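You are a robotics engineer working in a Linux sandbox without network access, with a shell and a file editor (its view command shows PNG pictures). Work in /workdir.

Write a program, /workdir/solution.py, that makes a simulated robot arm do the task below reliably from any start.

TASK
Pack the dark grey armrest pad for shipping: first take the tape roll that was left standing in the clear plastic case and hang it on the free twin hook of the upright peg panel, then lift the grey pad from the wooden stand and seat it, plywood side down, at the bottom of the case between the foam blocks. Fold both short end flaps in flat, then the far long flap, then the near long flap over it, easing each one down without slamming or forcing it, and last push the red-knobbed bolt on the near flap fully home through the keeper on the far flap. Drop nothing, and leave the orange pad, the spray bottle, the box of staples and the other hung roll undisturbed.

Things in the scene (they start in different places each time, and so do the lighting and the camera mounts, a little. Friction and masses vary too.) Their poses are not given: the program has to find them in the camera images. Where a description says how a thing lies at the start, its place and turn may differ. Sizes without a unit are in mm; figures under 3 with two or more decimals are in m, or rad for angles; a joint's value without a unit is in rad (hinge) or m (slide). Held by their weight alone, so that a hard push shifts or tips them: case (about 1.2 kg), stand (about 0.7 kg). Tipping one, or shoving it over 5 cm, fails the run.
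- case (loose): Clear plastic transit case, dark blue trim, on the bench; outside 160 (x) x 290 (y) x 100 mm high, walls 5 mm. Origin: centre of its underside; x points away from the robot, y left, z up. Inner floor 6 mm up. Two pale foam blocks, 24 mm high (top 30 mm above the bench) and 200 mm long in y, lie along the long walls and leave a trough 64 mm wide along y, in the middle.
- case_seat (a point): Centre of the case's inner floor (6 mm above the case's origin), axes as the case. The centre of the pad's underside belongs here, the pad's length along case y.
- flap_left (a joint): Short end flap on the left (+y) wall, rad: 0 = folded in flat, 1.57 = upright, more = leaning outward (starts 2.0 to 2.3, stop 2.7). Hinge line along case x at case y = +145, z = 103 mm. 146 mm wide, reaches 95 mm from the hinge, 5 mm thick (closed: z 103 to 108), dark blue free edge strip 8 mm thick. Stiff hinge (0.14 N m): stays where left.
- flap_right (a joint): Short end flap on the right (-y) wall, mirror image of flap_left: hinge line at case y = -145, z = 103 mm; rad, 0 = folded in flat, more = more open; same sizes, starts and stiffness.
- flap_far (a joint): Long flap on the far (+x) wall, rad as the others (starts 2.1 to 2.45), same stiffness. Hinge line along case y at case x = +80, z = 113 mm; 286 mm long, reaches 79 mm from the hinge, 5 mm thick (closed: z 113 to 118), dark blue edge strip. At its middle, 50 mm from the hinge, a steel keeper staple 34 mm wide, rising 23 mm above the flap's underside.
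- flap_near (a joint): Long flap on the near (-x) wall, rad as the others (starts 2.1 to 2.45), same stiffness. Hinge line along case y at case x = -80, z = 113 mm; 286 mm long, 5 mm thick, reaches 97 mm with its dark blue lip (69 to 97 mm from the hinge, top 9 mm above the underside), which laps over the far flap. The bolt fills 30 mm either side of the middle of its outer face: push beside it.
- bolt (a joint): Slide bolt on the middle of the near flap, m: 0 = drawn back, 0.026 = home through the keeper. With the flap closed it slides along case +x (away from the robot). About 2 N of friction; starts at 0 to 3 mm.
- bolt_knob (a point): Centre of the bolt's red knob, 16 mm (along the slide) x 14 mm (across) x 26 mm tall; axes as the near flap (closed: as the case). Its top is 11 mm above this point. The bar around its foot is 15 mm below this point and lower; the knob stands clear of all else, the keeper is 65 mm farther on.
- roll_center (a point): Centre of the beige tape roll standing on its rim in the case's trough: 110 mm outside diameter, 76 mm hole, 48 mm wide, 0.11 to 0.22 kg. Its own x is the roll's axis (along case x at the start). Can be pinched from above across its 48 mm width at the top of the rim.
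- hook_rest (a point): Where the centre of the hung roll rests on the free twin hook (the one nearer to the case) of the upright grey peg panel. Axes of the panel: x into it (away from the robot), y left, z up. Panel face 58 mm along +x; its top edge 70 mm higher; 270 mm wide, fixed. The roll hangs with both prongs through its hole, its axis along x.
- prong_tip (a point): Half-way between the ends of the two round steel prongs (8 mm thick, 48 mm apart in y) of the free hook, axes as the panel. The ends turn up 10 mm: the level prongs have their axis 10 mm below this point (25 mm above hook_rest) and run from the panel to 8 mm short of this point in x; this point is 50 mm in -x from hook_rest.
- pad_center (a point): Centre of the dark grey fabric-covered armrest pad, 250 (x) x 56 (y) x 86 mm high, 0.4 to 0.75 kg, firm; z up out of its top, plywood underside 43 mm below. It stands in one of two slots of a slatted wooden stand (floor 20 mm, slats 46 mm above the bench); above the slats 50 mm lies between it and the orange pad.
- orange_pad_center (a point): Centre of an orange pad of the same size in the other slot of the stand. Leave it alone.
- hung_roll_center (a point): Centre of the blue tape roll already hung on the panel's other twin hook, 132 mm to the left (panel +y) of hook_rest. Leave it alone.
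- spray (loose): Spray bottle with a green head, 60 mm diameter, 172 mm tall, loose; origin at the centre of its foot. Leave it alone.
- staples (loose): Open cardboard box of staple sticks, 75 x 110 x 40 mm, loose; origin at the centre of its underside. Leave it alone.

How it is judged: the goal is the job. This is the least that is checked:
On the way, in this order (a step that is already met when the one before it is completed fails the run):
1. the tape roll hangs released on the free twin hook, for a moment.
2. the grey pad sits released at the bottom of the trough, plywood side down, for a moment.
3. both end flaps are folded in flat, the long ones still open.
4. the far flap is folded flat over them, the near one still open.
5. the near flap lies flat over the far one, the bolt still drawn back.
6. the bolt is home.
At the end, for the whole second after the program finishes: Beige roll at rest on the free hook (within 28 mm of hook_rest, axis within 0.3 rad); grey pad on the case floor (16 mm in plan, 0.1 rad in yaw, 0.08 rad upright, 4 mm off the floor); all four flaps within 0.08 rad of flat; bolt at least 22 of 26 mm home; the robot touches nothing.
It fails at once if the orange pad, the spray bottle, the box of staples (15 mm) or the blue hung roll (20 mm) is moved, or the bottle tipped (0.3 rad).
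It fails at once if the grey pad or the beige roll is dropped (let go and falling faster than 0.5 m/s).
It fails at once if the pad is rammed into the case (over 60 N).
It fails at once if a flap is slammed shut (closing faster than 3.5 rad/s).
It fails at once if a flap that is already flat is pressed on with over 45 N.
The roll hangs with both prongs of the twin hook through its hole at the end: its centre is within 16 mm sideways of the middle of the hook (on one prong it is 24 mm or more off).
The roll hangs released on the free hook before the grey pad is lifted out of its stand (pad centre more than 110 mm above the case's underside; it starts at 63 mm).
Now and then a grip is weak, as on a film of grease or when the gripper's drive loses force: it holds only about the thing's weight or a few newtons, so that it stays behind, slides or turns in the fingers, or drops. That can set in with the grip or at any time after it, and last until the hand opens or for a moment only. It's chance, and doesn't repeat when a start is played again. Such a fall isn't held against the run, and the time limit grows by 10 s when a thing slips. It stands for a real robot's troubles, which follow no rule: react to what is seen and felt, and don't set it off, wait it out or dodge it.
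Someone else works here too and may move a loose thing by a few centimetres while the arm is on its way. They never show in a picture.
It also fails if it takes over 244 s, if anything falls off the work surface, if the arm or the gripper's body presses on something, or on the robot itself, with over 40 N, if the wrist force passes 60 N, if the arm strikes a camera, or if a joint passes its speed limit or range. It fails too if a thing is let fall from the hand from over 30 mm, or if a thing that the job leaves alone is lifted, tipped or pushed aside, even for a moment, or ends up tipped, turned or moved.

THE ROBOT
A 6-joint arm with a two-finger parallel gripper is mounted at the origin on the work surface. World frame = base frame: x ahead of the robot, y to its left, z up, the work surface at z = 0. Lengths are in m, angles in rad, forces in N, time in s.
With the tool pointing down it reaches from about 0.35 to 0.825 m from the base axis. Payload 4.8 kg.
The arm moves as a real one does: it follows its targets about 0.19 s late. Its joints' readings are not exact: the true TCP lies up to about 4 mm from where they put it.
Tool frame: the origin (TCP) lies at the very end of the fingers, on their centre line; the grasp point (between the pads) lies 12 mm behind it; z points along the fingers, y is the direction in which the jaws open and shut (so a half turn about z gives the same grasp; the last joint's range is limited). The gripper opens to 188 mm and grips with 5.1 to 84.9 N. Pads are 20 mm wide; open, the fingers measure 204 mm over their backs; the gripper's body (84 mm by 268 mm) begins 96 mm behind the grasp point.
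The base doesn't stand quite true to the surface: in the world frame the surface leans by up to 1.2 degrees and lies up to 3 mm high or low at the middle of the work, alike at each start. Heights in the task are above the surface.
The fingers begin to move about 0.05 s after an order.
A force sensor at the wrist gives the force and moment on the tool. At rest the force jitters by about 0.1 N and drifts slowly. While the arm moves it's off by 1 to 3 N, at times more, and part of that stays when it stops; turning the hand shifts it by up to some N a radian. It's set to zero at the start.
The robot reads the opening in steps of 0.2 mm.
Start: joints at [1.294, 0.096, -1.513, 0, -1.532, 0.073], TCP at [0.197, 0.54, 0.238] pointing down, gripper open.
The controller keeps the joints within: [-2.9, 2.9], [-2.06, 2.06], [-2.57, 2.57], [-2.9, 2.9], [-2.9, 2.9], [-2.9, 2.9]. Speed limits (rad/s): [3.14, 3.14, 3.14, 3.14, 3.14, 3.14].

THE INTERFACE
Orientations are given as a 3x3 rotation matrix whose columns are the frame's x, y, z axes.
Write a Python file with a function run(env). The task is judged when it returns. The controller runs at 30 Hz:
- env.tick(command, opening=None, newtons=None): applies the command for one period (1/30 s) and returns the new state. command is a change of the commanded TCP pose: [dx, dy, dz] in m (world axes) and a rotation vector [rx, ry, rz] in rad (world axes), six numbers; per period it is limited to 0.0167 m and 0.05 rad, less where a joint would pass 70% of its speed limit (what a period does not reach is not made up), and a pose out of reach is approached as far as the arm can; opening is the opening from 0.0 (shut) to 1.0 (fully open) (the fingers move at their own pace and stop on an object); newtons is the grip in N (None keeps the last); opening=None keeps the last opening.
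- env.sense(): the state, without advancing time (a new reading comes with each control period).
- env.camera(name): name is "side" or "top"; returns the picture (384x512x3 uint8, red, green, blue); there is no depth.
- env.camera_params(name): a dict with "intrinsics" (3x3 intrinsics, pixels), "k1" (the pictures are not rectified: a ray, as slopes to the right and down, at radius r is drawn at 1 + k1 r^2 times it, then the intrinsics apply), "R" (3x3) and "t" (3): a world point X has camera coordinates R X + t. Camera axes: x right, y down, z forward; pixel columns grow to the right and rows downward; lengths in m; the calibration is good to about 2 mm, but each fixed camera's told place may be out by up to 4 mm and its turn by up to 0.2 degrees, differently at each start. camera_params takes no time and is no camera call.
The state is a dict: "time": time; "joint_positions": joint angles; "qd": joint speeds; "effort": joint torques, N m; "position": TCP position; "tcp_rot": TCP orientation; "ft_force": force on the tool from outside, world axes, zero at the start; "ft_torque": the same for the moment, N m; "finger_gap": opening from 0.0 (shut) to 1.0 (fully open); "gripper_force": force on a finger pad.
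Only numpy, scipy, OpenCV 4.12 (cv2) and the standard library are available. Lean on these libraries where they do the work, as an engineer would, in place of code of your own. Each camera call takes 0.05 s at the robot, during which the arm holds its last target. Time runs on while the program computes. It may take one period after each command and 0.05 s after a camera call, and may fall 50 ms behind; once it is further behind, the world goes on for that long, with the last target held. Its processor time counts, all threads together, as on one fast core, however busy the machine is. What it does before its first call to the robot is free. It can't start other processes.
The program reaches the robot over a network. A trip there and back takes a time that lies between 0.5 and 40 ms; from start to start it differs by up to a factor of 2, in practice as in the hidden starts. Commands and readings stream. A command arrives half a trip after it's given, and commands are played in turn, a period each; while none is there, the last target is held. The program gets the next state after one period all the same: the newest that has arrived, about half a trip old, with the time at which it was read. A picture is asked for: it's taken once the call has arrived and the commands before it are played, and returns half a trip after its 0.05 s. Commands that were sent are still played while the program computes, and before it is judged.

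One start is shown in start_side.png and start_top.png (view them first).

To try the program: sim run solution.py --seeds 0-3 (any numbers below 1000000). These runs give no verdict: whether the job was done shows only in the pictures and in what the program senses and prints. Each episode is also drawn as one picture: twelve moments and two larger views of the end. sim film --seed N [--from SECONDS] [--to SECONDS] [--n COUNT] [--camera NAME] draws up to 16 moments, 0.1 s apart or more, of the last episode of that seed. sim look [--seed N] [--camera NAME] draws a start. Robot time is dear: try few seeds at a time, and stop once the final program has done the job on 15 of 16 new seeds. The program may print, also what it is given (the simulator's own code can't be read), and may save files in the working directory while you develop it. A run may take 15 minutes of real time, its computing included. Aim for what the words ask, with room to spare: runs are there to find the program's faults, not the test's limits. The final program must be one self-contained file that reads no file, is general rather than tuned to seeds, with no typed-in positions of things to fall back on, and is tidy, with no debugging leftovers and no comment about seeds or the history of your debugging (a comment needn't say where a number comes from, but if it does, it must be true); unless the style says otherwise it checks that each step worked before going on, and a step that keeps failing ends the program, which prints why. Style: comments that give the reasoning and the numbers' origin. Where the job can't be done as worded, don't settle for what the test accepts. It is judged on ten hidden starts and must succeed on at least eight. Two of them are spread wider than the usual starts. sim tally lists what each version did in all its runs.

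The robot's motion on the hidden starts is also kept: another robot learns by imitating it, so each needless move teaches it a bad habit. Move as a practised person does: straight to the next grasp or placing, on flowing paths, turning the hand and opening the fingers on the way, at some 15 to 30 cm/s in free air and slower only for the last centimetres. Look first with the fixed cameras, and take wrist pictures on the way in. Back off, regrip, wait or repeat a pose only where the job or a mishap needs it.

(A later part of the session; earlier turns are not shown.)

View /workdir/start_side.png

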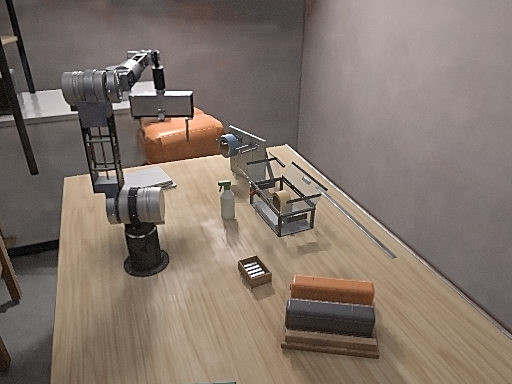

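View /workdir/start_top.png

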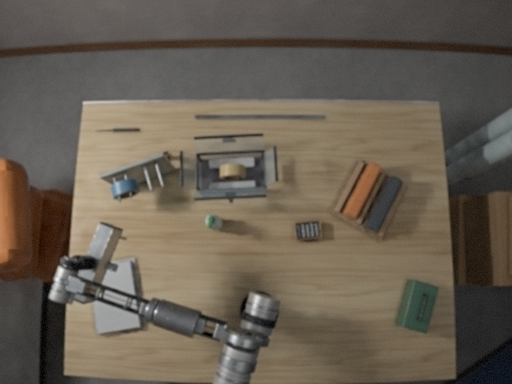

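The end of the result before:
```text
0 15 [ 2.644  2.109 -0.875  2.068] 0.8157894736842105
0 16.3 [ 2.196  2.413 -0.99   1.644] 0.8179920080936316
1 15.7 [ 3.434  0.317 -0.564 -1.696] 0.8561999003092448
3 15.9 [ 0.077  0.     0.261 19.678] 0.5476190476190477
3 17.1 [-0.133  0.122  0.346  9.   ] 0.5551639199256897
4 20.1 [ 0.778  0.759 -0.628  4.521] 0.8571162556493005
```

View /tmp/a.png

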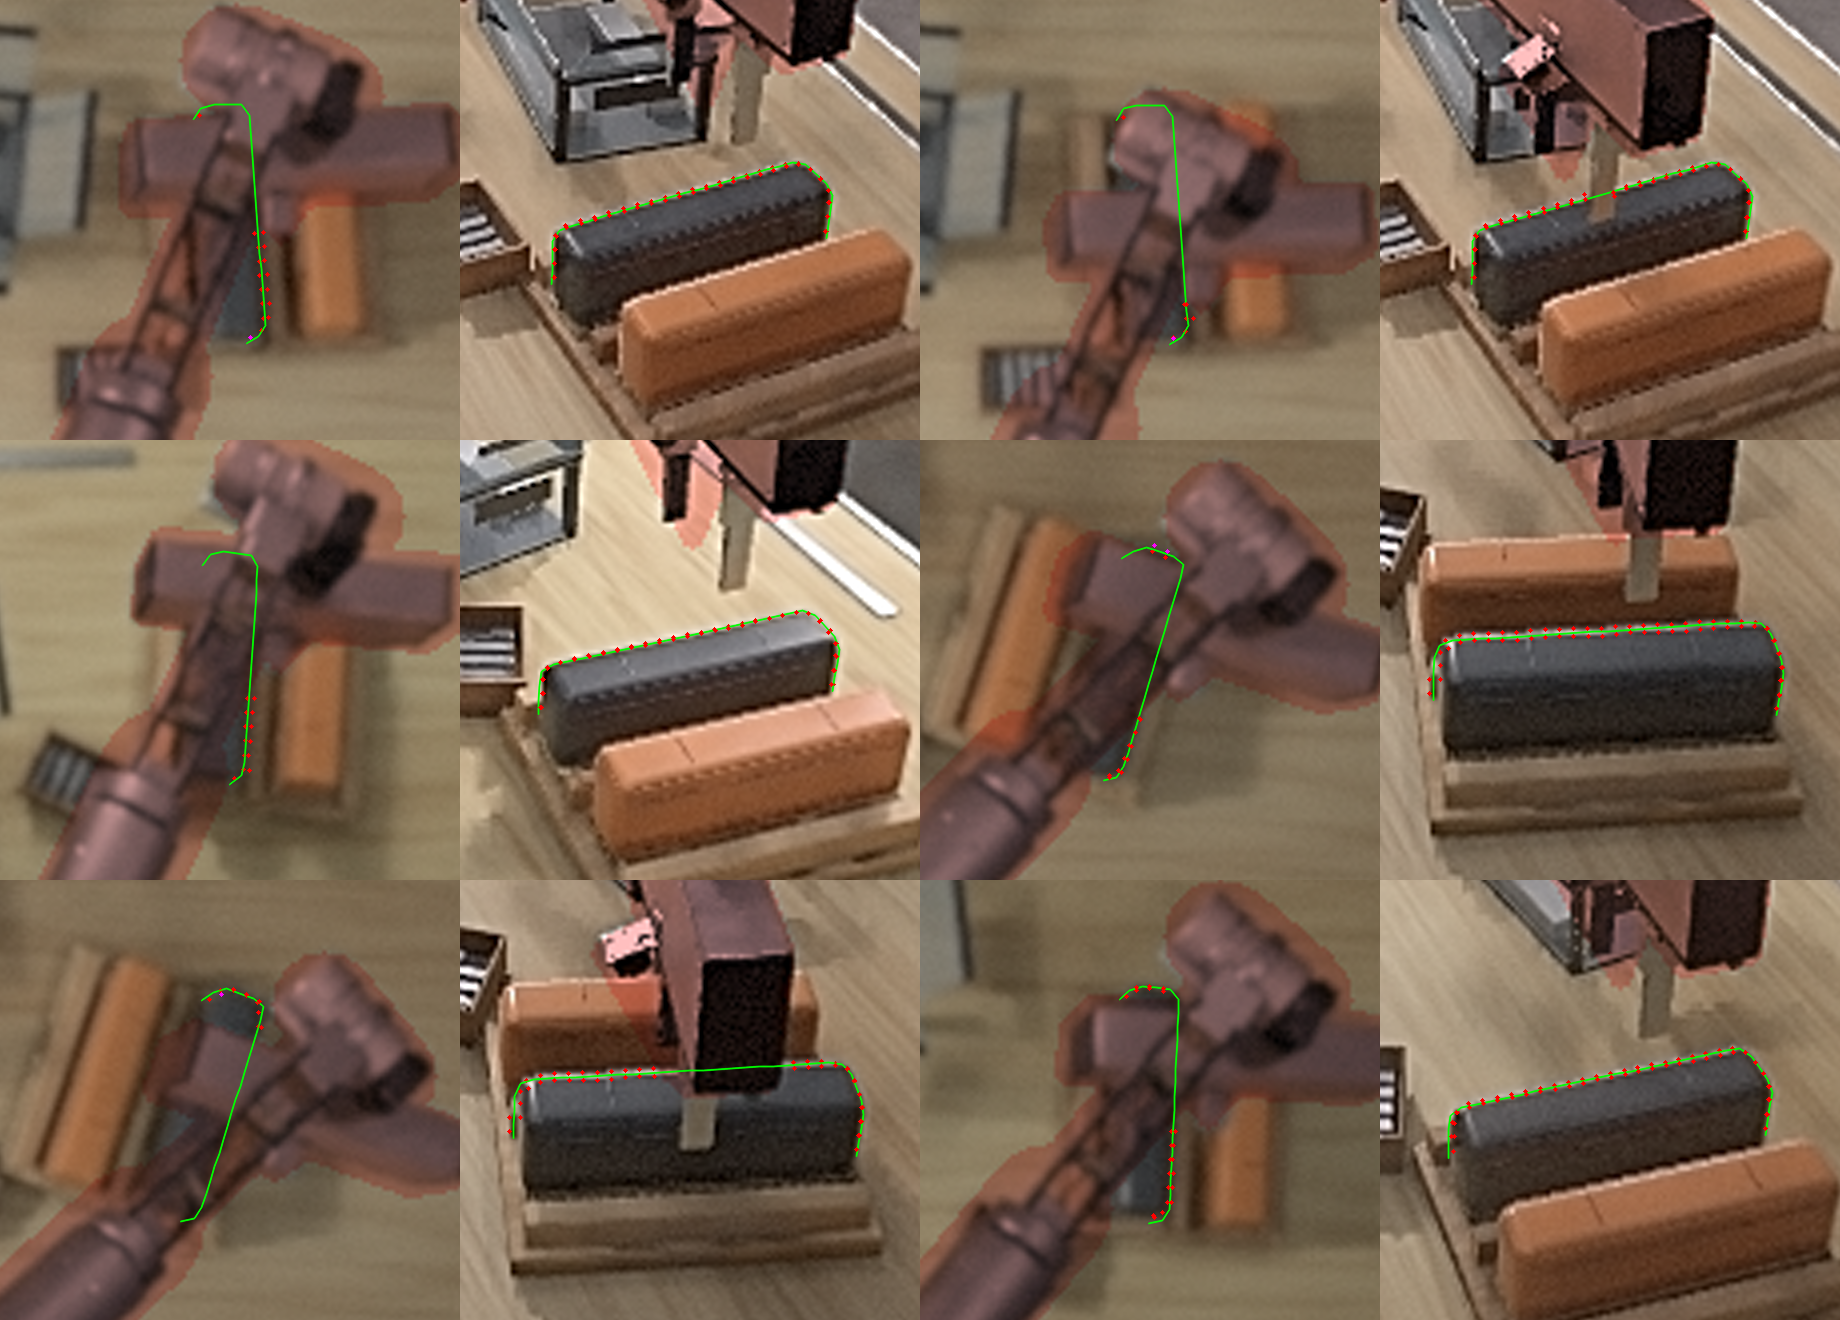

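```bash
cd /workdir; python3 - <<'E'
import sys; sys.path.insert(0,'dev')
from replay import *
S=module('solution.py'); ims=[]
for s in (3,4,0,1):
    L=looks(S,load(s)); [S.calibrate(v) for v in L[0][1]]; c=S.find_case(L[0][1]).p; h=S.find_hook(L[0][1]).p
    d=load(s); tt=[e[0] for e in d['ev'] if e[1]=='calibrate'][-1] if s>2 else 99
    def crop(v,X,w=45,hh=36,Z=5):
        c=v.camera.project(X).astype(int); return cv2.resize(np.ascontiguousarray(v.picture[c[1]-hh:c[1]+hh,c[0]-w:c[0]+w,::-1]),None,fx=Z,fy=Z,interpolation=cv2.INTER_CUBIC)
    vs=min(L,key=lambda l:abs(l[0]-tt+.2))[1]
    ims+= [crop(v,c[:3]+[0,0,.09]) for v in vs]+([crop(v,c[:3]+[0,0,.09]) for v in L[-1][1]] if s>2 else [crop(v,h[:3]) for v in L[-1][1]])
sheet(ims,'/tmp/a.png',4)
# clearance of the right flap from the pad
for s in range(24):
    vs=static(S,s); [S.calibrate(v) for v in vs]; c=S.find_case(vs).p; p=S.find_pad(vs).p; h=S.find_hook(vs).p
    tip=S.within(S.upright(p),S.place(S.flap_frame(S.upright(c),1,c[5]),S.row((95,-73,8),(95,73,8),30)))
    near=tip[abs(tip[:,0])<25]; 
    F=S.flap_frame(S.upright(c),0,c[4]); fin=S.place(F,[(95,0,8)])[0]+S.upright(c)[:3,1]*0.044
    print(s,near[:,1].min().round() if len(near) else None, S.within(S.upright(h),fin).round()[:2],end=' | ')
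E
```

View /tmp/a.png

```text
0 156.0 [ 105. -140.] | 1 244.0 [  57. -116.] | 2 51.0 [ 147. -297.] | 3 None [  36. -152.] | 4 None [  39. -245.] | 5 220.0 [ 17. -95.] | 6 None [ -47. -299.] | 7 139.0 [ 70. -94.] | 8 None [ -22. -160.] | 9 None [  12. -193.] | 10 225.0 [ -56. -281.] | 11 198.0 [ -20. -225.] | 12 231.0 [  76. -192.] | 13 None [ 100. -171.] | 14 191.0 [ 110. -123.] | 15 193.0 [  5. -77.] | 16 111.0 [ -67. -235.] | 17 None [-44. -58.] | 18 216.0 [ 115. -133.] | 19 155.0 [  25. -121.] | 20 192.0 [  79. -198.] | 21 None [ 149. -219.] | 22 180.0 [ 103. -205.] | 23 None [ 169. -216.] |
```

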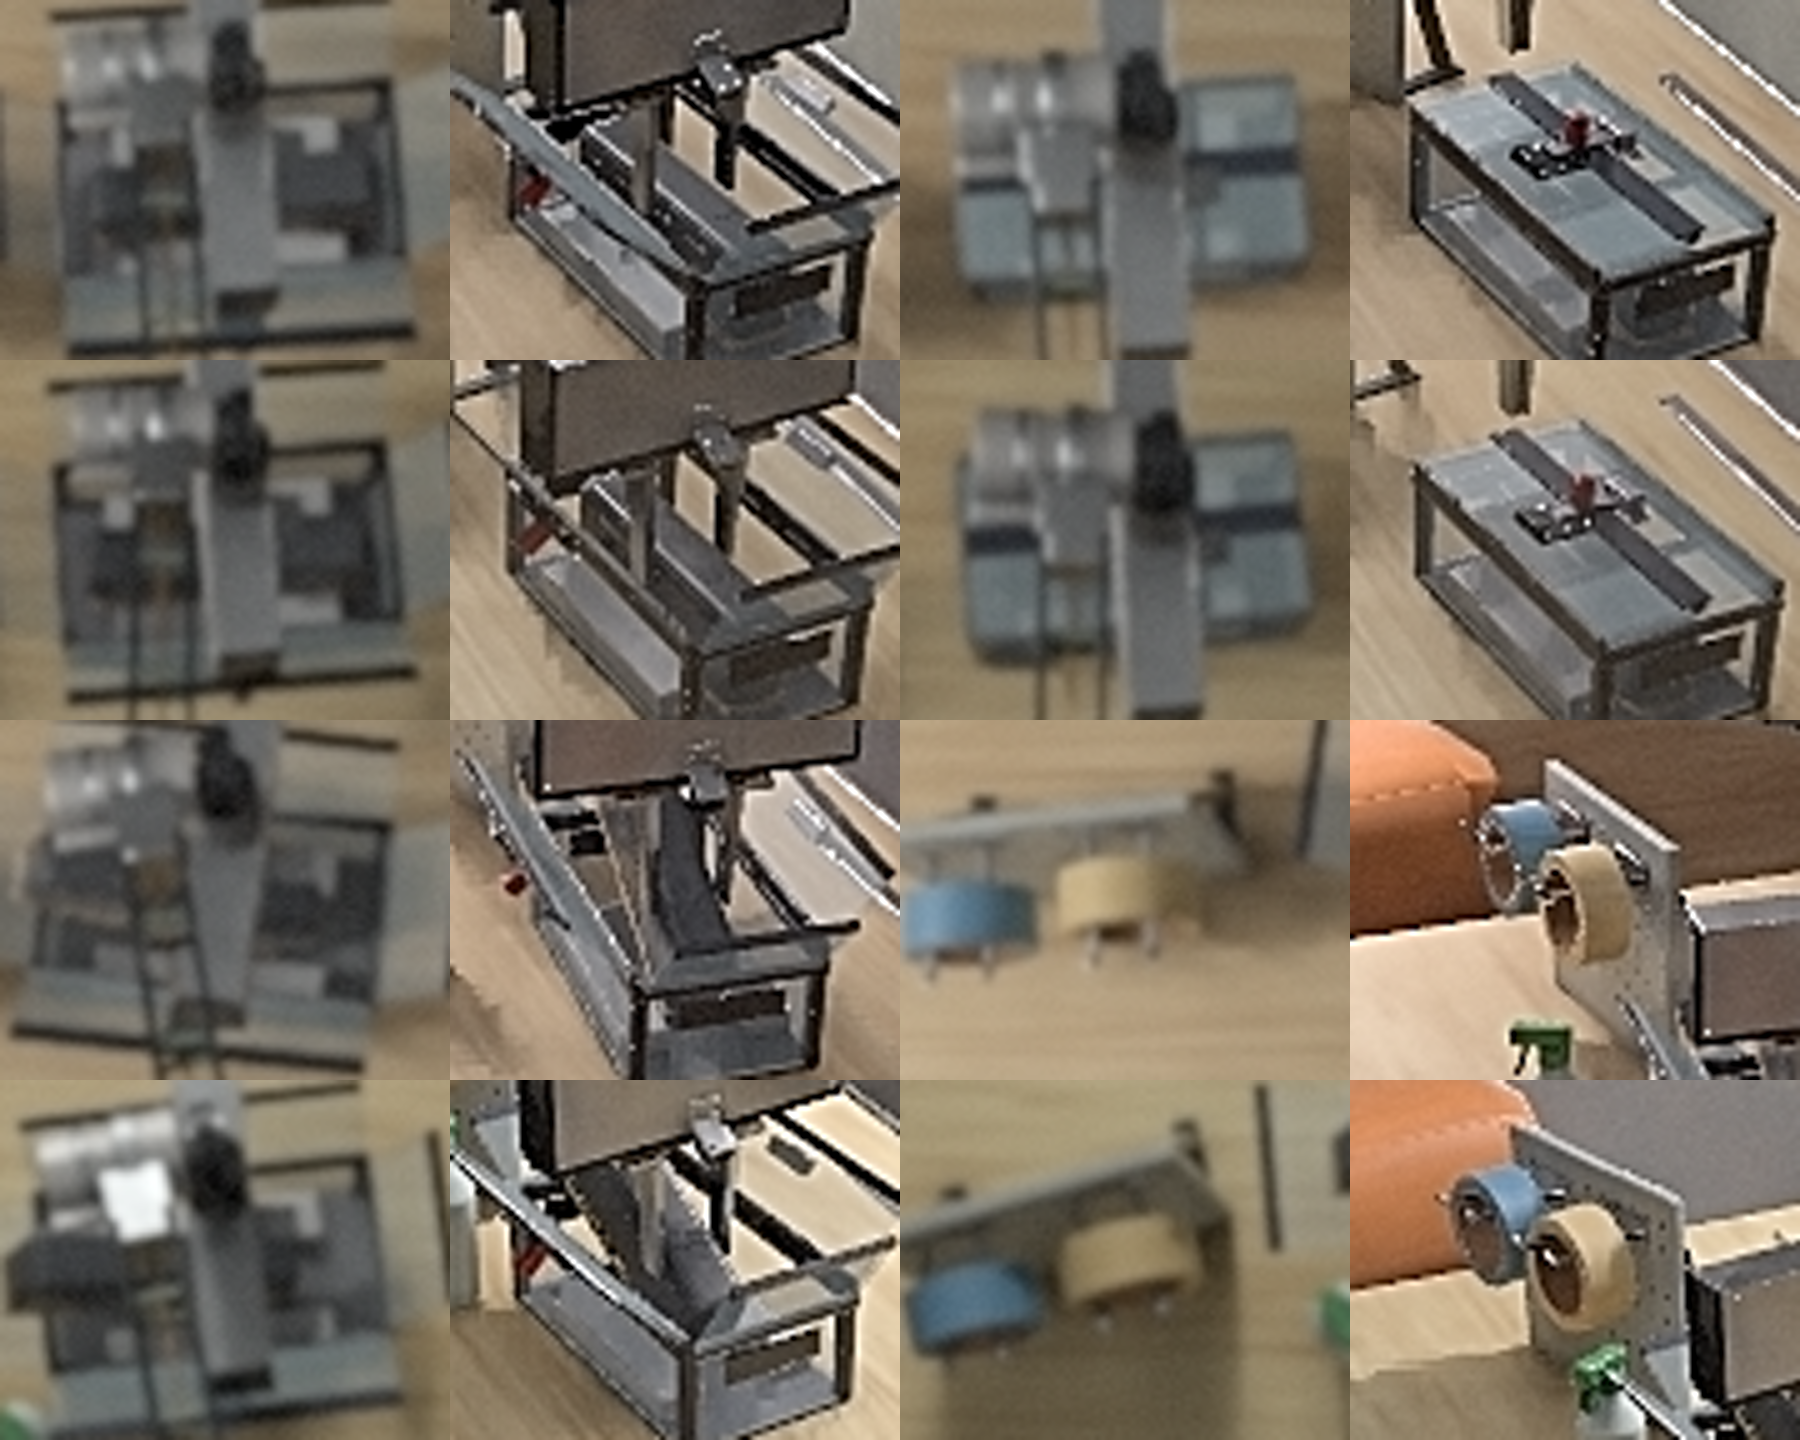

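```bash
cd /workdir; python3 - <<'E'
s=open('solution.py').read()
a=s.index("def case_parts"); head=s[:a]
head=head.replace('''def calibrate(view, pause=None):
    """Correct the view's camera on the housing, whose pose the robot knows."""''','''def calibrate(view, trust, pause=None):
    """Correct the view's camera on the housing, whose place is trusted to `trust` pixels."""''').replace('''        # The model's own faults are worth about a quarter of a pixel.
''','').replace("0.25 ** 2 * np.eye(2))","trust ** 2 * np.eye(2))")
head=head.replace('''        self.hide(place(self.tool, [(0, 0, -10), (0, -45, -120), (0, 45, -120), (-55, 0, -120)]))
''','''        self.hide(place(self.tool, [(-20, 0, -140), (-48, 0, -120)]), 14)      # its bracket
        for y in (-gap / 2 - 5, gap / 2 + 5):
            self.hide(place(self.tool, [(0, y, -6), (0, y, -120)]), 7)
''').replace("def __init__(self, camera, picture, links):","def __init__(self, camera, picture, links, gap):")
models='''def case_parts(p):
    case = upright(p)
    return [case] + [flap_frame(case, i, angle) for i, angle in enumerate(p[4:])]


def strip_mark(index):
    (x, z), y = FLAPS[index].strip, FLAPS[index].half_length - 5
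    return line((x, -y, z), (x, y, z), "log", "dark", part=index + 1)


def case_marks(frames, camera):
    """The dark trim (its lines were placed on the pictures) and the open flaps' edge strips."""
    marks = [line((78, -130, 104), (78, 130, 104), "log", "dark"),
             line((-65, 143, 97), (65, 143, 97), "log", "dark")]
    if camera.name == "side":
        marks += [line((x, y, z), (x, y, 85), "log", "dark", length=9)
                  for x, y, z in ((-74.5, -140, 8), (74.5, -140, 8), (74.5, 140, 40))]
        marks += [line((-65, -143, 95.5), (65, -143, 95.5), "log", "dark"),
                  line((-65, -145, 4), (65, -145, 4), "log", "dark"),
                  line((-78, -130, 4), (-78, 130, 4), "log", "dark")]
    return marks + [strip_mark(i) for i, T in enumerate(frames[1:]) if T[2, 0] > 0.3]


def flap_angle(views, case, index, lowest):
    """The angle that lays a flap's strip on dark lines in both pictures."""
    angles = np.arange(lowest, 2.71, 0.025)
    points = np.array([place(flap_frame(upright(case), index, a), strip_mark(index).a) for a in angles])
    return angles[sum(sample(view.dark_lines, view.camera.project(points)).mean(axis=1)
                      for view in views).argmax()]


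def guess_case(views, last, pause):
    """The case as (x, y, z, yaw, four flap angles): anywhere ahead, or near where it last was."""
    top, side = views
    rim = np.vstack([row((78, -130), (78, 130), 10), grid(row(-65, 65, 6), (-143, 143))])
    posts = np.array([(-76, -141), (76, -141), (76, 141)])
    cues = [(top, top.dark_lines, 100, rim, 1), (side, side.dark_lines, 100, rim, 1),
            (side, side.dark_lines, 30, posts, 0.5), (side, side.dark_lines, 65, posts, 0.5),
            (top, top.cue(np.clip(1 - top.warm, 0, 0.7) - 0.35), 10,
             grid((-60, 60), row(-130, 130, 8)), 1)]
    if last is not None:
        for i in np.flatnonzero(last[4:] > 1.5):
            strip = place(flap_frame(np.eye(4), i, last[4 + i]), strip_mark(i).a[::2]) / MM
            cues += [(view, view.dark_lines, strip[0, 2], strip[:, :2], 0.3) for view in views]
        x, y, yaw, _ = vote(cues, last[3] + np.arange(-0.3, 0.31, 0.03), last[:2], (0.07, 0.07), pause)
        return np.r_[x, y, 0, yaw, last[4:]]
    # The flaps' angles are not known yet, so their strips vote on a thickened map.
    strips = np.vstack([grid((-135, 126), row(-135, 135, 8)), grid(row(-65, 65, 6), (-195, 195))])
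    cues.append((top, cv2.dilate(top.dark_lines, np.ones((7, 7))), 178, strips, 2))
    x, y, yaw, _ = vote(cues, np.arange(-0.6, 0.61, 0.04), (0.6, 0), (0.25, 0.35), pause)
    body = fit(case_parts, case_marks, [x, y, 0, yaw], CASE.spread[:4], views, (3, 2), pause).p
    return np.r_[body, [flap_angle(views, body, i, 1.8) for i in range(4)]]


def hook_parts(p):
    hook = upright(p)
    return [hook, hook @ frame((p[4], 0.132, 0))]      # the blue roll may sit off the middle


def hook_marks(frames, camera):
    """The prongs and the panel, which are greyer than the wood, and the blue roll."""
    marks = [outline(ROLL, frames[1], camera, "tint", "rise", part=1,
                     keep=lambda X: (X[:, 0] > 0) | (X[:, 2] > -30))]
    if camera.name == "top":
        marks += [line((-40, y, 25), (35, y, 25), "warm", "dark", length=9) for y in (-24, 24)]
        marks.append(step((70, -60, 70), (70, 195, 70), (1, 0, 0), frames[0], camera, "tint"))
    else:
        marks.append(line((62, -60, 69), (62, 195, 69), "light", "bright"))
    return marks


def guess_hook(views, last, pause):
    """hook_rest as (x, y, z, yaw, the blue roll's place on its prongs)."""
    top, side = views
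    blue = [view.cue(np.clip(-view.warm - 0.1, 0, 0.5) * 2) for view in views]
    grey = top.cue(np.clip(1 - top.warm, 0, 0.7), 0.5)
    disc = grid((-15, 0, 15), row(92, 172, 5))
    z = 175               # the hook's height on its panel, felt with a roll; the fit refines it
    cues = [(top, blue[0], z + 35, disc, 1), (side, blue[1], z + 20, disc + (10, 0), 0.5),
            (top, grey, z + 65, grid([60], row(-60, 195, 14)), 1),
            (top, grey, z + 65, grid([82], row(-60, 195, 14)), -1),
            (top, grey, z + 25, grid(row(-40, 30, 5), (-24, 24)), 1),
            (top, grey, z + 25, grid(row(-40, 10, 4), (-44, 0, 44)), -1)]
    x, y, yaw, _ = vote(cues, np.arange(-0.5, 1.0, 0.05), (0.52, 0.4), (0.28, 0.3), pause)
    return np.array([x, y, z * MM, yaw, 0])


def hole_mark(T, camera, keep=None):
    """The roll's hole is darker than the face round it."""
    hole = drum(38, 0) + (24 * np.sign(within(T, camera.eye)[0]), 0, 0)
    return outline(hole, T, camera, "light", "rise", keep=keep)


def roll_marks(frames, camera):
    """The beige roll in the case. Its lower half lies in shadow or behind the walls."""
    T = frames[0]
    if camera.name == "top":                  # warm against the grey floor
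        return [outline(ROLL, T, camera, channel, "fall", keep=lambda X: X[:, 2] > -25)
                for channel in ("warm", "tint")]
    return [outline(ROLL, T, camera, "light", "edge", keep=lambda X: X[:, 2] > 5),
            hole_mark(T, camera, keep=lambda X: X[:, 2] > -10)]


def guess_roll(views, case, pause):
    """The beige roll as (x, y, z, yaw): it can only stand along the case's trough."""
    def standing(y):
        return np.r_[place(upright(case), (0, y, 61)), case[3]]

    def agreement(y):
        T = upright(standing(y))
        pause()
        return sum(locate(view, mark, T, 0, 1)[2].sum()
                   for view in views for mark in roll_marks([T], view.camera))

    return standing(max(np.arange(-84, 85, 6), key=agreement))


def pad_marks(frames, camera):
    """The dark grey pad's outline above the slats: what is round it is lighter and warmer."""
    return [outline(PAD, frames[0], camera, channel, "rise", keep=lambda X: X[:, 2] > -12)
            for channel in ("tint", "light")]


def guess_pad(views, last, pause):
    """The grey pad in the stand as (x, y, z, yaw): a grey bar with none beside it."""
    top, side = views
    lengthwise, ends = row(-115, 115, 9), grid((-145, 145), (-20, 0, 20))
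    grey = top.cue(np.clip(1 - top.warm, 0, 0.8) * np.clip((1.1 - top.light) / 0.3, 0, 1) - 0.3)
    cues = [(top, grey, 90, grid(lengthwise, (-20, 0, 20)), 1),
            (top, grey, 90, np.vstack([grid(lengthwise, (-50, 50)), ends]), -0.7)]
    # From the side its top can glare, so only colour counts, and its own flank hides one side.
    grey = side.cue(np.clip(1 - side.warm, 0, 0.7) - 0.3)
    cues += [(side, grey, 100, grid(lengthwise, (-20, 0, 15)), 1),
             (side, grey, 100, grid(lengthwise, [50]), -0.4), (side, grey, 100, ends, -0.3)]
    if last is None:
        x, y, yaw, _ = vote(cues, np.arange(-1.1, 0.6, 0.06), (0.5, -0.47), (0.28, 0.27), pause)
    else:
        x, y, yaw, _ = vote(cues, last[3] + np.arange(-0.36, 0.37, 0.04), last[:2], (0.07, 0.07), pause)
    return np.array([x, y, 0.063, yaw])


def find_spot(views, colour, z, centre, extent):
    """The place at height z (mm) that shows a colour map best in both pictures, and how well."""
    cues = [(view, view.cue(colour(view)), z, grid((-4, 0, 4), (-4, 0, 4)), 1) for view in views]
    x, y, _, score = vote(cues, [0], centre, extent, cell=0.002)
    return np.array([x, y, z * MM]), score


# spread: how far a fit may move each number from its guess (heights on the bench are known).
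# slack: a smaller change than this is taken for the error of a look past the arm.
Model = namedtuple("Model", "name parts marks spread slack")
CASE = Model("case", case_parts, case_marks, [0.01, 0.01, 1e-4, 0.05] + [0.03] * 4, 0.004)
HOOK = Model("hook", hook_parts, hook_marks, [0.02, 0.02, 0.003, 0.1, 0.005], np.inf)
BEIGE_ROLL = Model("beige roll", lambda p: [upright(p)], roll_marks, [0.003, 0.01, 1e-4, 0.02], 0.013)
GREY_PAD = Model("grey pad", lambda p: [upright(p)], pad_marks, [0.02, 0.02, 1e-4, 0.1], 0.006)


class Mishap(Exception):
    """A step went wrong in a way that another try may mend."""


class Thing:
    """Where a thing is (p), and the pictures in which that was measured."""

    def __init__(self, model, guess, views, pause):
        self.model, self.guess, self.pause = model, guess, pause
        self.p = None
        self.update(views)

    @property
    def frame(self):
        return upright(self.p)

    def fit(self, views, start):
        model = self.model
        return fit(model.parts, model.marks, start, model.spread, views, (3, 2, 1.5), self.pause)

    def update(self, views, clear_view=False):
        """Look whether it has moved, and return how far. A clear view is adopted in any case."""
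        best = self.fit(views, self.guess(views, self.p, self.pause))
        moved = np.inf
        if self.p is not None:
            stayed = self.fit(views, self.p)
            best = best if best.quality > stayed.quality + 0.05 else stayed
            # A turn counts by how far it moves a point 10 cm out.
            moved = np.linalg.norm((best.p - self.p)[:4] * (1, 1, 0, 0.1))
        if best.quality < 0.4:
            raise Mishap(f"the {self.model.name} cannot be made out in the pictures")
        if moved >= self.model.slack or clear_view:
            self.p, self.views = best.p, views
        return moved if moved >= self.model.slack else 0

    def remeasure(self):
        """Measure it again in the same pictures, once the cameras are better known."""
        self.p = self.fit(self.views, self.p).p


# ----------------------------------------------------------------------------------------- arm

class Slip(Mishap):
    """What was held has left the fingers."""
'''
head=head.replace('''    def dark_lines(self):''','''    @cached_property
    def dark_lines(self):''').replace("from collections import deque, namedtuple\n","from collections import deque, namedtuple\nfrom functools import cached_property\n")
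a=s.index("\n\nUP = np.array"); b=s.index("# ----------------------------------------------------------------------------------------- job")
arm=s[a:b]
arm=arm.replace('''            raise Slip("it slipped out of the fingers")
''','''            raise Slip("it slipped out of the fingers")
        # Flaps and the sensor's own error stay under 8 N; a carried pad adds up to 8 N more.
        ahead = command[:3] - self.position
        distance = np.linalg.norm(ahead)
        if distance > 0.003 and -self.force @ ahead / distance > (20 if self.held else 13):
            self.halt()
            raise Mishap("the hand ran into something")
''').replace('''            if np.linalg.norm(self.force) > 28:
                self.halt()
                raise Mishap("the hand ran into something")
''','').replace("Returns whether `until` came true first. Anything that pushes back hard is a mishap.","Returns whether `until` came true first.")
arm=arm.replace("return picture, link_frames((before + self.joints) / 2)","return picture, link_frames((before + self.joints) / 2), self.gap").replace("A picture and the link frames at its time. It costs two periods: one is played ahead.","A picture and the robot's pose in it. It costs two periods: one is played ahead.")
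arm=arm.replace('''    def wait(self, seconds):''','''    def shifted(self, shift):
        """The lead pose, moved by a vector."""
        return self.lead + np.r_[shift, 0, 0, 0]

    def raised(self, z):
        """The lead pose, straight up at this height at least."""
        return self.shifted(UP * max(z - self.lead[2], 0))

    def wait(self, seconds):''')
job='''# ----------------------------------------------------------------------------------------- job

ROLL_PINCH = 31           # mm from the roll's centre up to the fingertips: the pads cover its rim
GRIP = 60                 # N: ample for 7 N of pad, and both things are firm
TRIES = 4


class Job:
    def __init__(self, env):
        self.arm = Arm(env)
        self.cameras = [Camera(name, env.camera_params(name)) for name in ("top", "side")]

    def look(self):
        return [View(camera, *self.arm.picture(camera.name)) for camera in self.cameras]

    def survey(self):
        """Find everything before moving."""
        pause = self.arm.keep_moving
        self.first_views = views = self.look()
        for view in views:
            calibrate(view, 0.5, pause)       # far from the work, in a corner of the pictures
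        self.case = Thing(CASE, guess_case, views, pause)
        self.hook = Thing(HOOK, guess_hook, views, pause)
        self.roll = Thing(BEIGE_ROLL, lambda views, _, pause: guess_roll(views, self.case.p, pause),
                          views, pause)
        self.pad = None
        self.see_bottle(views)

    def see_bottle(self, views):
        self.bottle, _ = find_spot(views, lambda view: np.clip(view.green - 0.04, 0, 0.1), 160,
                                   (0.42, 0.15), (0.2, 0.3))

    def persist(self, what, step, *args):
        """Do a step; after a mishap get clear and try again, a few times."""
        for attempt in range(TRIES):
            try:
                return step(attempt > 0, *args)
            except Mishap as mishap:
                reason = mishap
                print(f"{self.arm.time:.1f} s, trying to {what}: {mishap}")
                self.arm.halt()
        raise Mishap(f"could not {what} in {TRIES} tries; the last time {reason}")

    def approach(self, things, route, early=6):
        """Travel along route(), looking on its last stretch whether the things have been moved.

        The route ends clear of everything, so that there is room to follow a thing that has.
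        """
        arm = self.arm
        arm.plan(*route())
        arm.run(until=lambda: len(arm.path) < early)
        for _ in range(TRIES):
            views = self.look()
            if max([thing.update(views) for thing in things]) < 0.008:
                return views
            arm.move(route()[-1]._replace(speed=NEAR_THINGS), finish=True)
        raise Mishap(f"the {things[-1].model.name} does not keep still")

    # The roll

    def take_roll(self):
        arm, roll = self.arm, self.roll

        def at(height):
            return pose(roll.p[:3] + UP * (ROLL_PINCH + height) * MM, roll.p[3])

        def route():
            above = at(0)
            above[2] = self.hook.p[2] + 0.125             # 55 mm over the panel
            if np.linalg.norm((above - arm.lead)[:2]) < 0.1:
                return [Leg(arm.raised(at(60)[2]), NEAR_THINGS, 0.01), Leg(at(60), NEAR_THINGS)]
            rise = arm.lead + 0.3 * (above - arm.lead)
            rise[2] = above[2]
            return [Leg(rise, FREE, 0.1), Leg(above, FREE, 0.1), Leg(at(60), NEAR_THINGS)]

        arm.open(84)                          # 18 mm to spare each side, well inside the walls
        self.approach([self.case, roll], route)
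        arm.move(Leg(at(45), NEAR_THINGS), Leg(at(0), CAREFUL), finish=True)
        grasp = at(0)
        arm.grip(GRIP)
        views = self.look()
        arm.gripped(48)
        arm.plan(Leg(at(15), CAREFUL), Leg(at(120), CARRY))
        # The hand stood still just where the pad must go: the best place to correct the cameras.
        for view in views:
            calibrate(view, 0.2, arm.keep_moving)
        for thing in (self.case, self.hook, roll):
            thing.remeasure()
        # The jaws centre the roll along its axis; across it, it stays where it stood.
        self.roll_in_hand = (roll.p[:3] - grasp[:3]) @ hand_axes(grasp) * (0, 1, 1)

    def hang_roll(self):
        arm, hook = self.arm, self.hook.frame
        inward, left = hook[:3, 0], hook[:3, 1]
        aside = 0

        def at(x, z, pitch=0.0):
            """The hand's pose for the roll's centre at (x, aside, z) mm from hook_rest."""
            p = pose(place(hook, (x, aside, z)), self.hook.p[3], pitch)
            p[:3] -= hand_axes(p) @ self.roll_in_hand
            return p

        # Level, the hole is centred between the prongs' axis and their tips, which leaves 9 mm
        # each side. But the roll's underside is then lower than the bottle's head; if that stands
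        # before the hook, the roll comes in from above, tipped towards the panel.
        x, y, _ = within(hook, self.bottle)
        if -150 < x < -30 and abs(y) < 90:
            pitch, before, entered, through = 0.35, (-85, 57), (-66, 47), (-12, 46)
        else:
            pitch, before, entered, through = 0.0, (-92, 30), (-70, 30), (-4, 30)
        over = at(before[0] - 8, 125, pitch)  # its underside clears flaps, prongs and bottle
        arm.move(Leg(arm.raised(over[2]), CARRY, 0.06), Leg(over, CARRY, 0.045),
                 Leg(at(*before, pitch), NEAR_THINGS))
        for _ in range(TRIES):
            if not arm.meet(inward, 5, Leg(at(*entered, pitch), 0.05), Leg(at(*through, pitch), CAREFUL, 0.012),
                            Leg(at(0, 10), CAREFUL), finish=False):
                break
            # A prong on the rim twists the hand; the hole must move towards that prong.
            arm.wait(0.2)
            print("prong", arm.wrench)
            shift = 6 * np.sign(arm.wrench[5])
            arm.move(Leg(at(*entered, pitch), CAREFUL), Leg(at(*before, pitch), CAREFUL))
            aside += shift
            arm.move(Leg(at(*before, pitch), CAREFUL), finish=True)
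        else:
            raise Mishap("the roll does not go onto the prongs")
        # Only the hook's floor is wanted: touching one prong first merely eases the hand aside.
        if not arm.meet(-UP, 3.5, Leg(at(0, -14), TOUCH)):
            raise Mishap("the hook did not take the roll's weight")
        print("hung at", within(hook, arm.position + self.roll_in_hand).round(1), arm.wrench.round(2))
        arm.open(72)                          # the far finger stays 10 mm off the panel
        arm.wait(0.1)
        arm.move(Leg(arm.shifted(0.03 * UP), NEAR_THINGS))

    def move_roll(self, again):
        if not self.arm.held:
            self.take_roll()
        self.hang_roll()

    # The pad

    def pad_pinch(self):
        """Fingertips' height over the pad's centre, mm: as deep as the long flaps let the hand go.

        With the pad seated, the housing reaches 54 mm out over both of them.
        """
        angles = self.case.p[4:]
        flaps = max(113 + min(FLAPS[i].reach * np.sin(angles[i]), 57 * abs(np.tan(angles[i])))
                    for i in (FAR, NEAR))
        return np.clip(flaps + 4 + HOUSING[:, 2].max() - 49, 8, 27)

    def take_pad(self):
        arm = self.arm
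        self.pad = pad = self.pad or Thing(GREY_PAD, guess_pad, self.first_views, arm.keep_moving)
        self.pinch = self.pad_pinch()

        def at(height):
            return pose(pad.p[:3] + UP * (self.pinch + height) * MM, pad.p[3] - np.pi / 2)

        def route():
            if np.linalg.norm((at(0) - arm.lead)[:2]) < 0.05:
                return [Leg(arm.raised(at(70)[2]), NEAR_THINGS, 0.01), Leg(at(70), NEAR_THINGS)]
            return [Leg(arm.raised(self.hook.p[2] + 0.11), FREE, 0.04), Leg(at(185), FREE, 0.07),
                    Leg(at(70), NEAR_THINGS)]

        # The right flap can overhang the stand; a finger needs 65 mm from the pad's middle.
        edge = place(flap_frame(self.case.frame, RIGHT, self.case.p[4 + RIGHT]), row((95, -73, 8), (95, 73, 8), 30))
        x, y, _ = abs(within(pad.frame, edge)).T
        if np.any((x < 28) & (y < 65)):
            self.push_flap(RIGHT, 1.75, turned=True)
            arm.move(Leg(arm.shifted(0.02 * (UP - self.case.frame[:3, 1])), NEAR_THINGS))
            arm.move(Leg(at(120), NEAR_THINGS))
        arm.open(88)                          # 16 mm to spare each side, 20 mm off the orange pad
        self.approach([pad], route)
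        arm.move(Leg(at(55), NEAR_THINGS), Leg(at(0), CAREFUL))
        views = self.look()
        if pad.update(views):
            raise Mishap("the pad has been moved")
        arm.run(finish=True)
        arm.grip(GRIP)
        arm.gripped(56)
        print("pad gripped", arm.wrench.round(2), arm.gap, self.pinch)
        arm.plan(Leg(at(15), CAREFUL), Leg(at(120), CARRY))
        self.case.update(views, clear_view=True)

    def seat_pad(self):
        arm, case = self.arm, self.case
        aside = 0

        def at(height):
            return pose(place(case.frame, (aside, 0, 49 + self.pinch + height)), case.p[3])

        # 225 mm up its underside is 30 mm over the flaps, which it clears before it turns.
        self.approach([case], lambda: [Leg(arm.raised(at(225)[2]), CARRY, 0.04),
                                       Leg(at(225), CARRY, 0.05), Leg(at(140), NEAR_THINGS)])
        arm.move(Leg(at(55), NEAR_THINGS))
        carrying = arm.wrench
        for attempt in range(TRIES + 1):
            met = arm.meet(-UP, 9, Leg(at(16), 0.04), Leg(at(-8), TOUCH), rest=carrying[:3])
            height = (arm.position - at(0)[:3])[2] / MM
            print("seated", met, within(case.frame, arm.position).round(1), round(height, 1), arm.wrench.round(2))
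            if height < 18:
                break
            raise Mishap("the pad did not reach the floor")
        self.at_seat()
        arm.open(80)
        arm.wait(0.1)
        arm.move(Leg(at(40), NEAR_THINGS), Leg(at(60), FREE))

    def at_seat(self):
        pass

    def move_pad(self, again):
        if not self.arm.held:
            self.take_pad()
        self.seat_pad()

    # The flaps and the bolt

    def obstacles(self):
        """Plan outlines of the tall things round the case: bottle, panel, its brace, hung roll."""
        ring = drum(35, 0)[::6, [1, 2, 0]] * MM + self.bottle
        panel = np.vstack([row((58, -69), (58, 201), 20), row((58, -69), (150, -69), 8),
                           grid((-24, 0, 24), (-55, -25, 0)), grid([-50], (-24, 24))])
        return np.vstack([ring, place(self.hook.frame, np.c_[panel, np.zeros(len(panel))])])[:, :2]

    def push_flap(self, index, end, turned=False):
        """Swing a flap down to the angle `end` with the shut fingers; returns the poses on that arc."""
        arm, case, flap = self.arm, self.case, FLAPS[index]
        half = 10 if index in (LEFT, RIGHT) and not turned else 8     # of the fingers' thickness
        # The fingertips bear just inside the edge strip, or on the near flap's lip.
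        radius, face = (flap.reach - 12, flap.edge) if index == NEAR else (flap.reach - 17, 5)

        def at(x, z, y):
            """The pose with the fingers' leading lower edge at (x, y, z) mm in the shut flap's frame."""
            position = place(flap_frame(case.frame, index, 0), (x - half, y, z))
            # Far out, tipping the hand keeps the elbow from straightening.
            pitch = -np.clip((np.hypot(*position[:2]) - 0.78) * 3, 0, 0.25)
            return pose(position, case.p[3] - turned * np.pi / 2, pitch)

        def bearing(angle):
            """Where that edge is while the flap stands at this angle."""
            c, s = np.cos(angle), np.sin(angle)
            if angle < np.pi / 2:
                return radius * c - face * s, radius * s + face * c
            # Leaning out, the flap is pushed at its free edge by the fingers' side. They rise a
            # little faster than it does, so that their friction helps to lift it.
            return flap.reach * c - flap.edge * s, flap.reach * (s - 1) + radius + (flap.edge + 14) * c

        def room(y):
            outside = at(bearing(case.p[4 + index])[0] - 18, 0, y)
            return min(np.linalg.norm(self.obstacles() - outside[:2], axis=1).min(), 0.06)

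        # Beside the keeper and the bolt; the first place with room for the fingers is taken.
        y = max({FAR: (-45, 45), NEAR: (-52, 52)}.get(index, (0, -45, 45)), key=room)

        def route():
            angle = case.p[4 + index]
            x, top = bearing(angle)[0], flap.reach * np.sin(angle)
            over = max(top + 28, 45)
            clear = arm.raised(max(arm.lead[2] + 0.02, 0.14))
            inside, outside = at(x + 2 * half + 15, over, y), at(x - 20, over, y)
            if np.linalg.norm((inside - clear)[:2]) > 0.3 or self.lost:
                clear, inside = arm.raised(0.285), inside + pose(0.02 * UP, 0)
            return [Leg(clear, NEAR_THINGS, 0.02), Leg(inside, FREE, 0.03), Leg(outside, NEAR_THINGS, 0.015),
                    Leg(at(x - 20, top + 6, y), NEAR_THINGS)]

        arm.plan(*route())
        arm.run(until=lambda: arm.position[2] > 0.11)     # out from beside the pad
        arm.open(0)
        self.approach([case], route, early=14)
        angle = case.p[4 + index]
        x, z = bearing(angle)
        # 0.1 m/s swings it at 1.3 to 1.7 rad/s, under half the rate that counts as slamming.
        arc = [Leg(at(*bearing(a), y), 0.1) for a in np.r_[np.arange(angle, end, -0.1)[1:], end]]
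        arm.move(Leg(at(x - 16, z - 6, y), NEAR_THINGS), Leg(at(x, z, y), CAREFUL), *arc)
        case.p[4 + index] = end
        return lambda angle: at(*bearing(angle), y)

    def fold(self, again, index):
        arm, case = self.arm, self.case
        self.lost = again
        if again:
            arm.move(Leg(arm.raised(0.25), NEAR_THINGS), finish=True)
            case.p[4 + index] = flap_angle(self.look(), case.p, index, 0.2)
        on_arc = self.push_flap(index, 0.3)
        # The hinge resists with 2 N, so 7 N is its stop. The height there tells whether it is flat.
        met = arm.meet(-UP, 7, Leg(on_arc(0.15), 0.05), Leg(on_arc(0), TOUCH), Leg(on_arc(-0.09), TOUCH),
                       rest=np.zeros(3))
        height = (arm.position - on_arc(0)[:3])[2] / MM
        print(FLAPS[index].name, met, round(height, 1), arm.wrench.round(2))
        if not met or abs(height) > 4:
            raise Mishap(f"the finger stopped {height:.0f} mm from where the flap lies flat")
        case.p[4 + index] = 0

    def see_knob(self, views):
        """The red knob's place on the shut case, mm."""
        spot, score = find_spot(views, lambda view: np.clip(view.red - 0.12, 0, 0.1) * 10, 146,
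                                self.case.p[:2], (0.07, 0.05))
        print("knob", within(self.case.frame, spot).round(1), score)
        return within(self.case.frame, spot)

    def shoot_bolt(self, again):
        arm, case = self.arm, self.case
        forward = case.frame[:3, 0]

        def at(x, y, z):
            return pose(place(case.frame, (x, y, z)), case.p[3])

        # The knob's centre starts at x = -35 (65 mm short of the keeper) and ends at -9; the
        # fingers' centre is 16 mm behind it. Their tips pass 12 mm over the bar.
        self.approach([case], lambda: [Leg(arm.raised(0.15), NEAR_THINGS, 0.025),
                                       Leg(at(-70, -22, 156), NEAR_THINGS)], early=30)
        arm.move(Leg(at(-70, 0, 143), CAREFUL, 0.01), Leg(at(-60, 0, 143), CAREFUL))
        met = arm.meet(forward, 6, Leg(at(-35, 0, 143), 0.04), Leg(at(-14, 0, 143), TOUCH), rest=np.zeros(3))
        short = -25 - within(case.frame, arm.position)[0]
        print("bolt", met, within(case.frame, arm.position).round(1), arm.wrench.round(2))
        arm.move(Leg(arm.shifted(-0.012 * forward), CAREFUL, 0.008), Leg(at(-60, 0, 215), NEAR_THINGS), finish=True)
        self.see_knob(self.look())
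        if not met or short > 3.5:
            raise Mishap(f"the bolt stopped {short:.0f} mm short of home")


def run(env):
    job = Job(env)
    try:
        job.survey()
        job.persist("hang the roll", job.move_roll)
        job.persist("seat the pad", job.move_pad)
        for index in (RIGHT, LEFT, FAR, NEAR):
            job.persist(f"fold the {FLAPS[index].name} flap", job.fold, index)
        job.persist("shoot the bolt", job.shoot_bolt)
        print(f"Packed in {job.arm.time:.1f} s.")
    except Mishap as mishap:
        print(f"Stopped at {job.arm.time:.1f} s: {mishap}")
        job.arm.held = None
        job.arm.halt()
        job.arm.wait(1)
        job.look()
'''
job=job.replace("        self.pad = None\n","        self.pad, self.lost = None, False\n")
arm=arm.replace("def meet(self, direction, newtons, *legs, rest=None):","def meet(self, direction, newtons, *legs, rest=None, finish=True):").replace("met = self.move(*legs, finish=True,","met = self.move(*legs, finish=finish,")
open('solution.py','w').write(head+models+arm+job)

s=open('dev/rec.py').read()
s=s.replace("if n.startswith('find_') or n=='calibrate': wrap(n)","if n=='calibrate': wrap(n)")
s=s.replace("    S.print=","""    ofit=S.Thing.fit
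    def tfit(self,views,start):
        r=ofit(self,views,start); px.ev.append((px.t,self.model.name,(r.p.copy(),r.quality,r.cov),len(px.shots))); return r
    S.Thing.fit=tfit
    oslip=S.Slip.__init__
    def probe(job):
        arm=job.arm; x=job.case.frame[:3,0]; p=arm.shifted(0.007*S.UP); arm.move(S.Leg(p,0.05),finish=True); rest=arm.wrench[:3]; out=[]
        for sg in(1,-1):
            arm.meet(sg*x,2.5,S.Leg(p+np.r_[sg*0.016*x,0,0,0],0.012),rest=rest); out.append(S.within(job.case.frame,arm.position)[0])
        arm.move(S.Leg(p,0.03)); arm.meet(-S.UP,9,S.Leg(p-np.r_[0.02*S.UP,0,0,0],0.025),rest=rest)
        builtins.print('TROUGH centre %.1f play %.1f'%(np.mean(out),out[0]-out[1]))
    if PROBE: S.Job.at_seat=probe
    S.print=""").replace("class Proxy","PROBE=True\nclass Proxy")
s=s.replace("px.ev.append((px.t,'>'+name,a,len(px.shots)))","px.ev.append((px.t,'>'+name,[x for x in a if isinstance(x,int)],len(px.shots)))")
open('dev/rec.py','w').write(s)
s=open('dev/dbg.py').read().replace("d[n][0],L)","d[n][0],L,188)"); open('dev/dbg.py','w').write(s)
s=open('dev/replay.py').read().replace("/2-off)) for","/2-off),s['b']['finger_gap']*188) for"); open('dev/replay.py','w').write(s)
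E
cat > dev/t_static.py <<'E'
from dbg import *
S=module('/workdir/solution.py'); rec=hook(S); acc={}; I={}; seeds=range(*map(int,sys.argv[1].split('-'))); H=[];Z=[]; no=lambda:None
for s in seeds:
    vs=static(S,s); print(s,end=' '); t=time.time()
    def done(k,size,Z=4):
        resid(rec,acc,k); I.setdefault(k,[]).append(np.hstack([draw(S,rec,v,Z,size) for v in vs])); rec.clear()
    h=[S.calibrate(v,0.5) for v in vs]; done('hand',(110,90)); H.append(np.r_[h[0][0],h[1][0],h[0][1],h[1][1]])
    def get(m,g,last=None): return S.fit(m.parts,m.marks,g(vs,last,no),m.spread,vs,(3,2,1.5))
    show=lambda k,f:print(k,*(f.p*1e3).round().astype(int),'q%.2f'%f.quality,end=' | ')
    c=get(S.CASE,S.guess_case); done('case',(115,100)); show('C',c)
    k=get(S.HOOK,S.guess_hook); done('hook',(100,80)); show('H',k); Z.append(k.p[2])
    r=get(S.BEIGE_ROLL,S.guess_roll,c.p); done('roll',(50,40),8); print('R',*S.within(S.upright(c.p),r.p[:3]).round().astype(int)[:2],'q%.2f'%r.quality,end=' | ')
    p=get(S.GREY_PAD,S.guess_pad); done('pad',(110,80)); show('P',p)
    b,sc=S.find_spot(vs,lambda view: np.clip(view.green - 0.04, 0, 0.1), 160,(0.42, 0.15), (0.2, 0.3)); print('B',*S.within(S.upright(k.p),b).round().astype(int)[:2],'%.2f'%sc)
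print(np.mean(H,0),np.std(H,0),np.min(H,0),'hookz',np.mean(Z),np.std(Z))
if len(sys.argv)>2: report(acc)
for k,v in I.items(): sheet(v[:10],f'/tmp/{k}.png')
E
python3 dev/t_static.py 0-24; python3 - <<'E'
import sys; sys.path.insert(0,'dev')
from replay import *
S=module('solution.py'); no=lambda:None
for s in range(5):
    L=looks(S,load(s)); v0=L[0][1]; [S.calibrate(v,.5) for v in v0]
    c=S.Thing(S.CASE,S.guess_case,v0,no); p=S.Thing(S.GREY_PAD,S.guess_pad,v0,no); r=S.Thing(S.BEIGE_ROLL,lambda v,_,n:S.guess_roll(v,c.p,n),v0,no)
    ev={e[1]:e[0] for e in load(s)['ev'] if e[1][0]=='>'}
    for t,vs in L[1:]:
        for th,ok in((c,t<ev.get('>seat_pad',99)+5),(r,t<ev['>hang_roll']),(p,t<ev.get('>seat_pad',99))):
            if ok:
                p0=th.p.copy(); g=th.guess(vs,p0+np.r_[.02,-.025,0,.1,np.zeros(len(p0)-4)],no); f=th.fit(vs,g); d=((f.p-p0)*1e3)[:4].round()
                if abs(d[:2]).max()>3 or f.quality<.6: print(s,'%.1f'%t,th.model.name,d,'%.2f'%f.quality)
E
```

```text
0 C 598 70 0 -117 2255 2253 2197 2303 q0.91 | H 509 451 174 101 -4 q0.95 | R 2 52 q0.74 | P 523 -292 63 33 q0.82 | B -131 -217 0.16
1 C 564 74 0 104 2157 2102 2078 2332 q0.96 | H 455 420 175 252 -5 q0.88 | R 0 -6 q0.78 | P 581 -368 63 -131 q0.80 | B -83 -156 0.12
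2 C 564 -97 0 -95 2176 2223 2207 2434 q0.92 | H 401 425 176 141 -5 q0.96 | R 1 29 q0.75 | P 517 -357 63 63 q0.78 | B -68 -202 0.12
3 C 611 12 0 85 2054 2113 2407 2450 q0.94 | H 516 387 174 268 -4 q0.93 | R 1 1 q0.83 | P 405 -470 63 -329 q0.59 | B -198 -202 0.15
4 C 591 -41 0 91 2184 2074 2236 2225 q0.92 | H 481 440 175 208 -4 q0.95 | R 0 33 q0.81 | P 430 -440 63 -83 q0.88 | B -158 -204 0.09
5 C 570 -74 0 -117 2238 2091 2235 2294 q0.93 | H 558 265 177 267 -3 q0.82 | R 2 -47 q0.74 | P 425 -472 63 -472 q0.70 | B -182 -12 0.14
6 C 551 -145 0 -27 2093 2226 2221 2224 q0.93 | H 492 393 175 369 -4 q0.92 | R 3 18 q0.77 | P 443 -457 63 47 q0.93 | B -205 -119 0.14
7 C 579 12 0 -63 1981 2220 2106 2218 q0.90 | H 506 325 175 184 -4 q0.93 | R -1 46 q0.79 | P 506 -333 63 -284 q0.78 | B -129 -113 0.14
8 C 599 -53 0 -13 2082 2059 2413 2448 q0.95 | H 604 351 174 124 -3 q0.94 | R -1 -3 q0.83 | P 404 -483 63 -216 q0.89 | B -237 -104 0.11
9 C 570 -117 0 24 2078 2170 2212 2340 q0.89 | H 494 305 176 313 -3 q0.88 | R 1 -25 q0.72 | P 385 -444 63 -396 q0.68 | B -165 -68 0.10
10 C 545 -120 0 32 2070 2156 2090 2328 q0.94 | H 527 407 174 231 -4 q0.94 | R -1 -29 q0.83 | P 444 -546 63 -315 q0.71 | B -170 -179 0.04
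11 C 545 -107 0 -109 2032 2240 2123 2127 q0.94 | H 533 352 176 253 -3 q0.89 | R -1 54 q0.76 | P 499 -514 63 33 q0.62 | B -233 -89 0.07
12 C 580 65 0 -75 2258 2013 2246 2276 q0.94 | H 477 486 176 256 -4 q0.88 | R -1 -29 q0.77 | P 508 -355 63 -47 q0.60 | B -183 -221 0.14
13 C 633 19 0 -55 2080 1996 2474 2344 q0.95 | H 495 389 175 342 -4 q0.91 | R -2 57 q0.83 | P 427 -353 63 -118 q0.56 | B -237 -143 0.13
14 C 618 21 0 88 2023 2220 2349 2164 q0.92 | H 474 366 174 117 -4 q0.93 | R 2 7 q0.89 | P 593 -374 63 -339 q0.69 | B -114 -180 0.12
15 C 585 -33 0 -108 2030 1993 2169 2295 q0.94 | H 579 275 175 357 -3 q0.92 | R 1 -42 q0.85 | P 432 -399 63 -396 q0.57 | B -178 -33 0.13
16 C 538 -127 0 -32 2267 2252 2268 2253 q0.94 | H 540 374 176 306 -2 q0.95 | R 1 -53 q0.79 | P 447 -446 63 -222 q0.64 | B -190 -181 0.15
17 C 586 14 0 -31 2073 2154 2231 2350 q0.94 | H 620 324 175 281 -3 q0.89 | R -2 -12 q0.73 | P 466 -489 63 -7 q0.70 | B -259 -39 0.14
18 C 621 -38 0 -99 1977 2027 2304 2154 q0.93 | H 494 286 176 313 -4 q0.87 | R 2 9 q0.75 | P 555 -444 63 8 q0.57 | B -124 -54 0.16
19 C 564 16 0 -103 2227 2228 2187 2165 q0.94 | H 538 379 175 233 -4 q0.87 | R -2 30 q0.82 | P 413 -328 63 -341 q0.75 | B -219 -118 0.13
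20 C 565 -56 0 6 2046 2188 2123 2319 q0.94 | H 450 364 175 179 -4 q0.97 | R -1 -49 q0.71 | P 478 -454 63 -215 q0.77 | B -86 -182 0.15
21 C 622 -111 0 -101 2043 2165 2155 2114 q0.95 | H 441 293 174 297 -4 q0.92 | R 0 59 q0.83 | P 370 -469 63 -409 q0.83 | B -81 -43 0.11
22 C 558 -105 0 33 2031 2022 2277 2346 q0.84 | H 425 326 175 110 -5 q0.87 | R 0 62 q0.83 | P 487 -481 63 -191 q0.73 | B -69 -87 0.13
23 C 636 -36 0 -93 2134 2194 2218 2353 q0.96 | H 451 387 174 196 -4 q0.90 | R 0 43 q0.73 | P 484 -402 63 -114 q0.80 | B -125 -170 0.15
[-0.679  0.189  0.159  0.113  0.986  0.969] [0.817 0.915 0.743 0.728 0.02  0.04 ] [-2.596 -1.455 -1.859 -1.487  0.938  0.874] hookz 0.1749790810829623 0.000863706494449786
0 21.0 grey pad [ 4.  4. -0. 21.] 0.92
1 15.5 grey pad [ 4.  0. -0. -2.] 0.86
1 17.8 grey pad [ 4. -0.  0. -2.] 0.85
1 19.1 grey pad [ 4.  0.  0. -2.] 0.83
1 21.7 grey pad [ 4. -0.  0.  2.] 0.78
2 3.7 beige roll [ -3. -10.  -0.  22.] 0.77
2 5.8 beige roll [-3. -9. -0. 11.] 0.76
2 9.3 beige roll [-3. -8. -0. 29.] 0.94
3 3.5 beige roll [-1. -5.  0. 13.] 0.81
3 5.2 beige roll [ 1. -4.  0. 20.] 0.93
3 5.2 grey pad [ 0.  0. -0.  3.] 0.59
3 15.8 grey pad [ 0. -0. -0. 20.] 0.54
3 16.9 grey pad [-0.  0. -0.  9.] 0.55
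4 3.5 beige roll [-1. -6.  0.  2.] 0.88
4 5.5 beige roll [-1. -4.  0.  6.] 0.82
```

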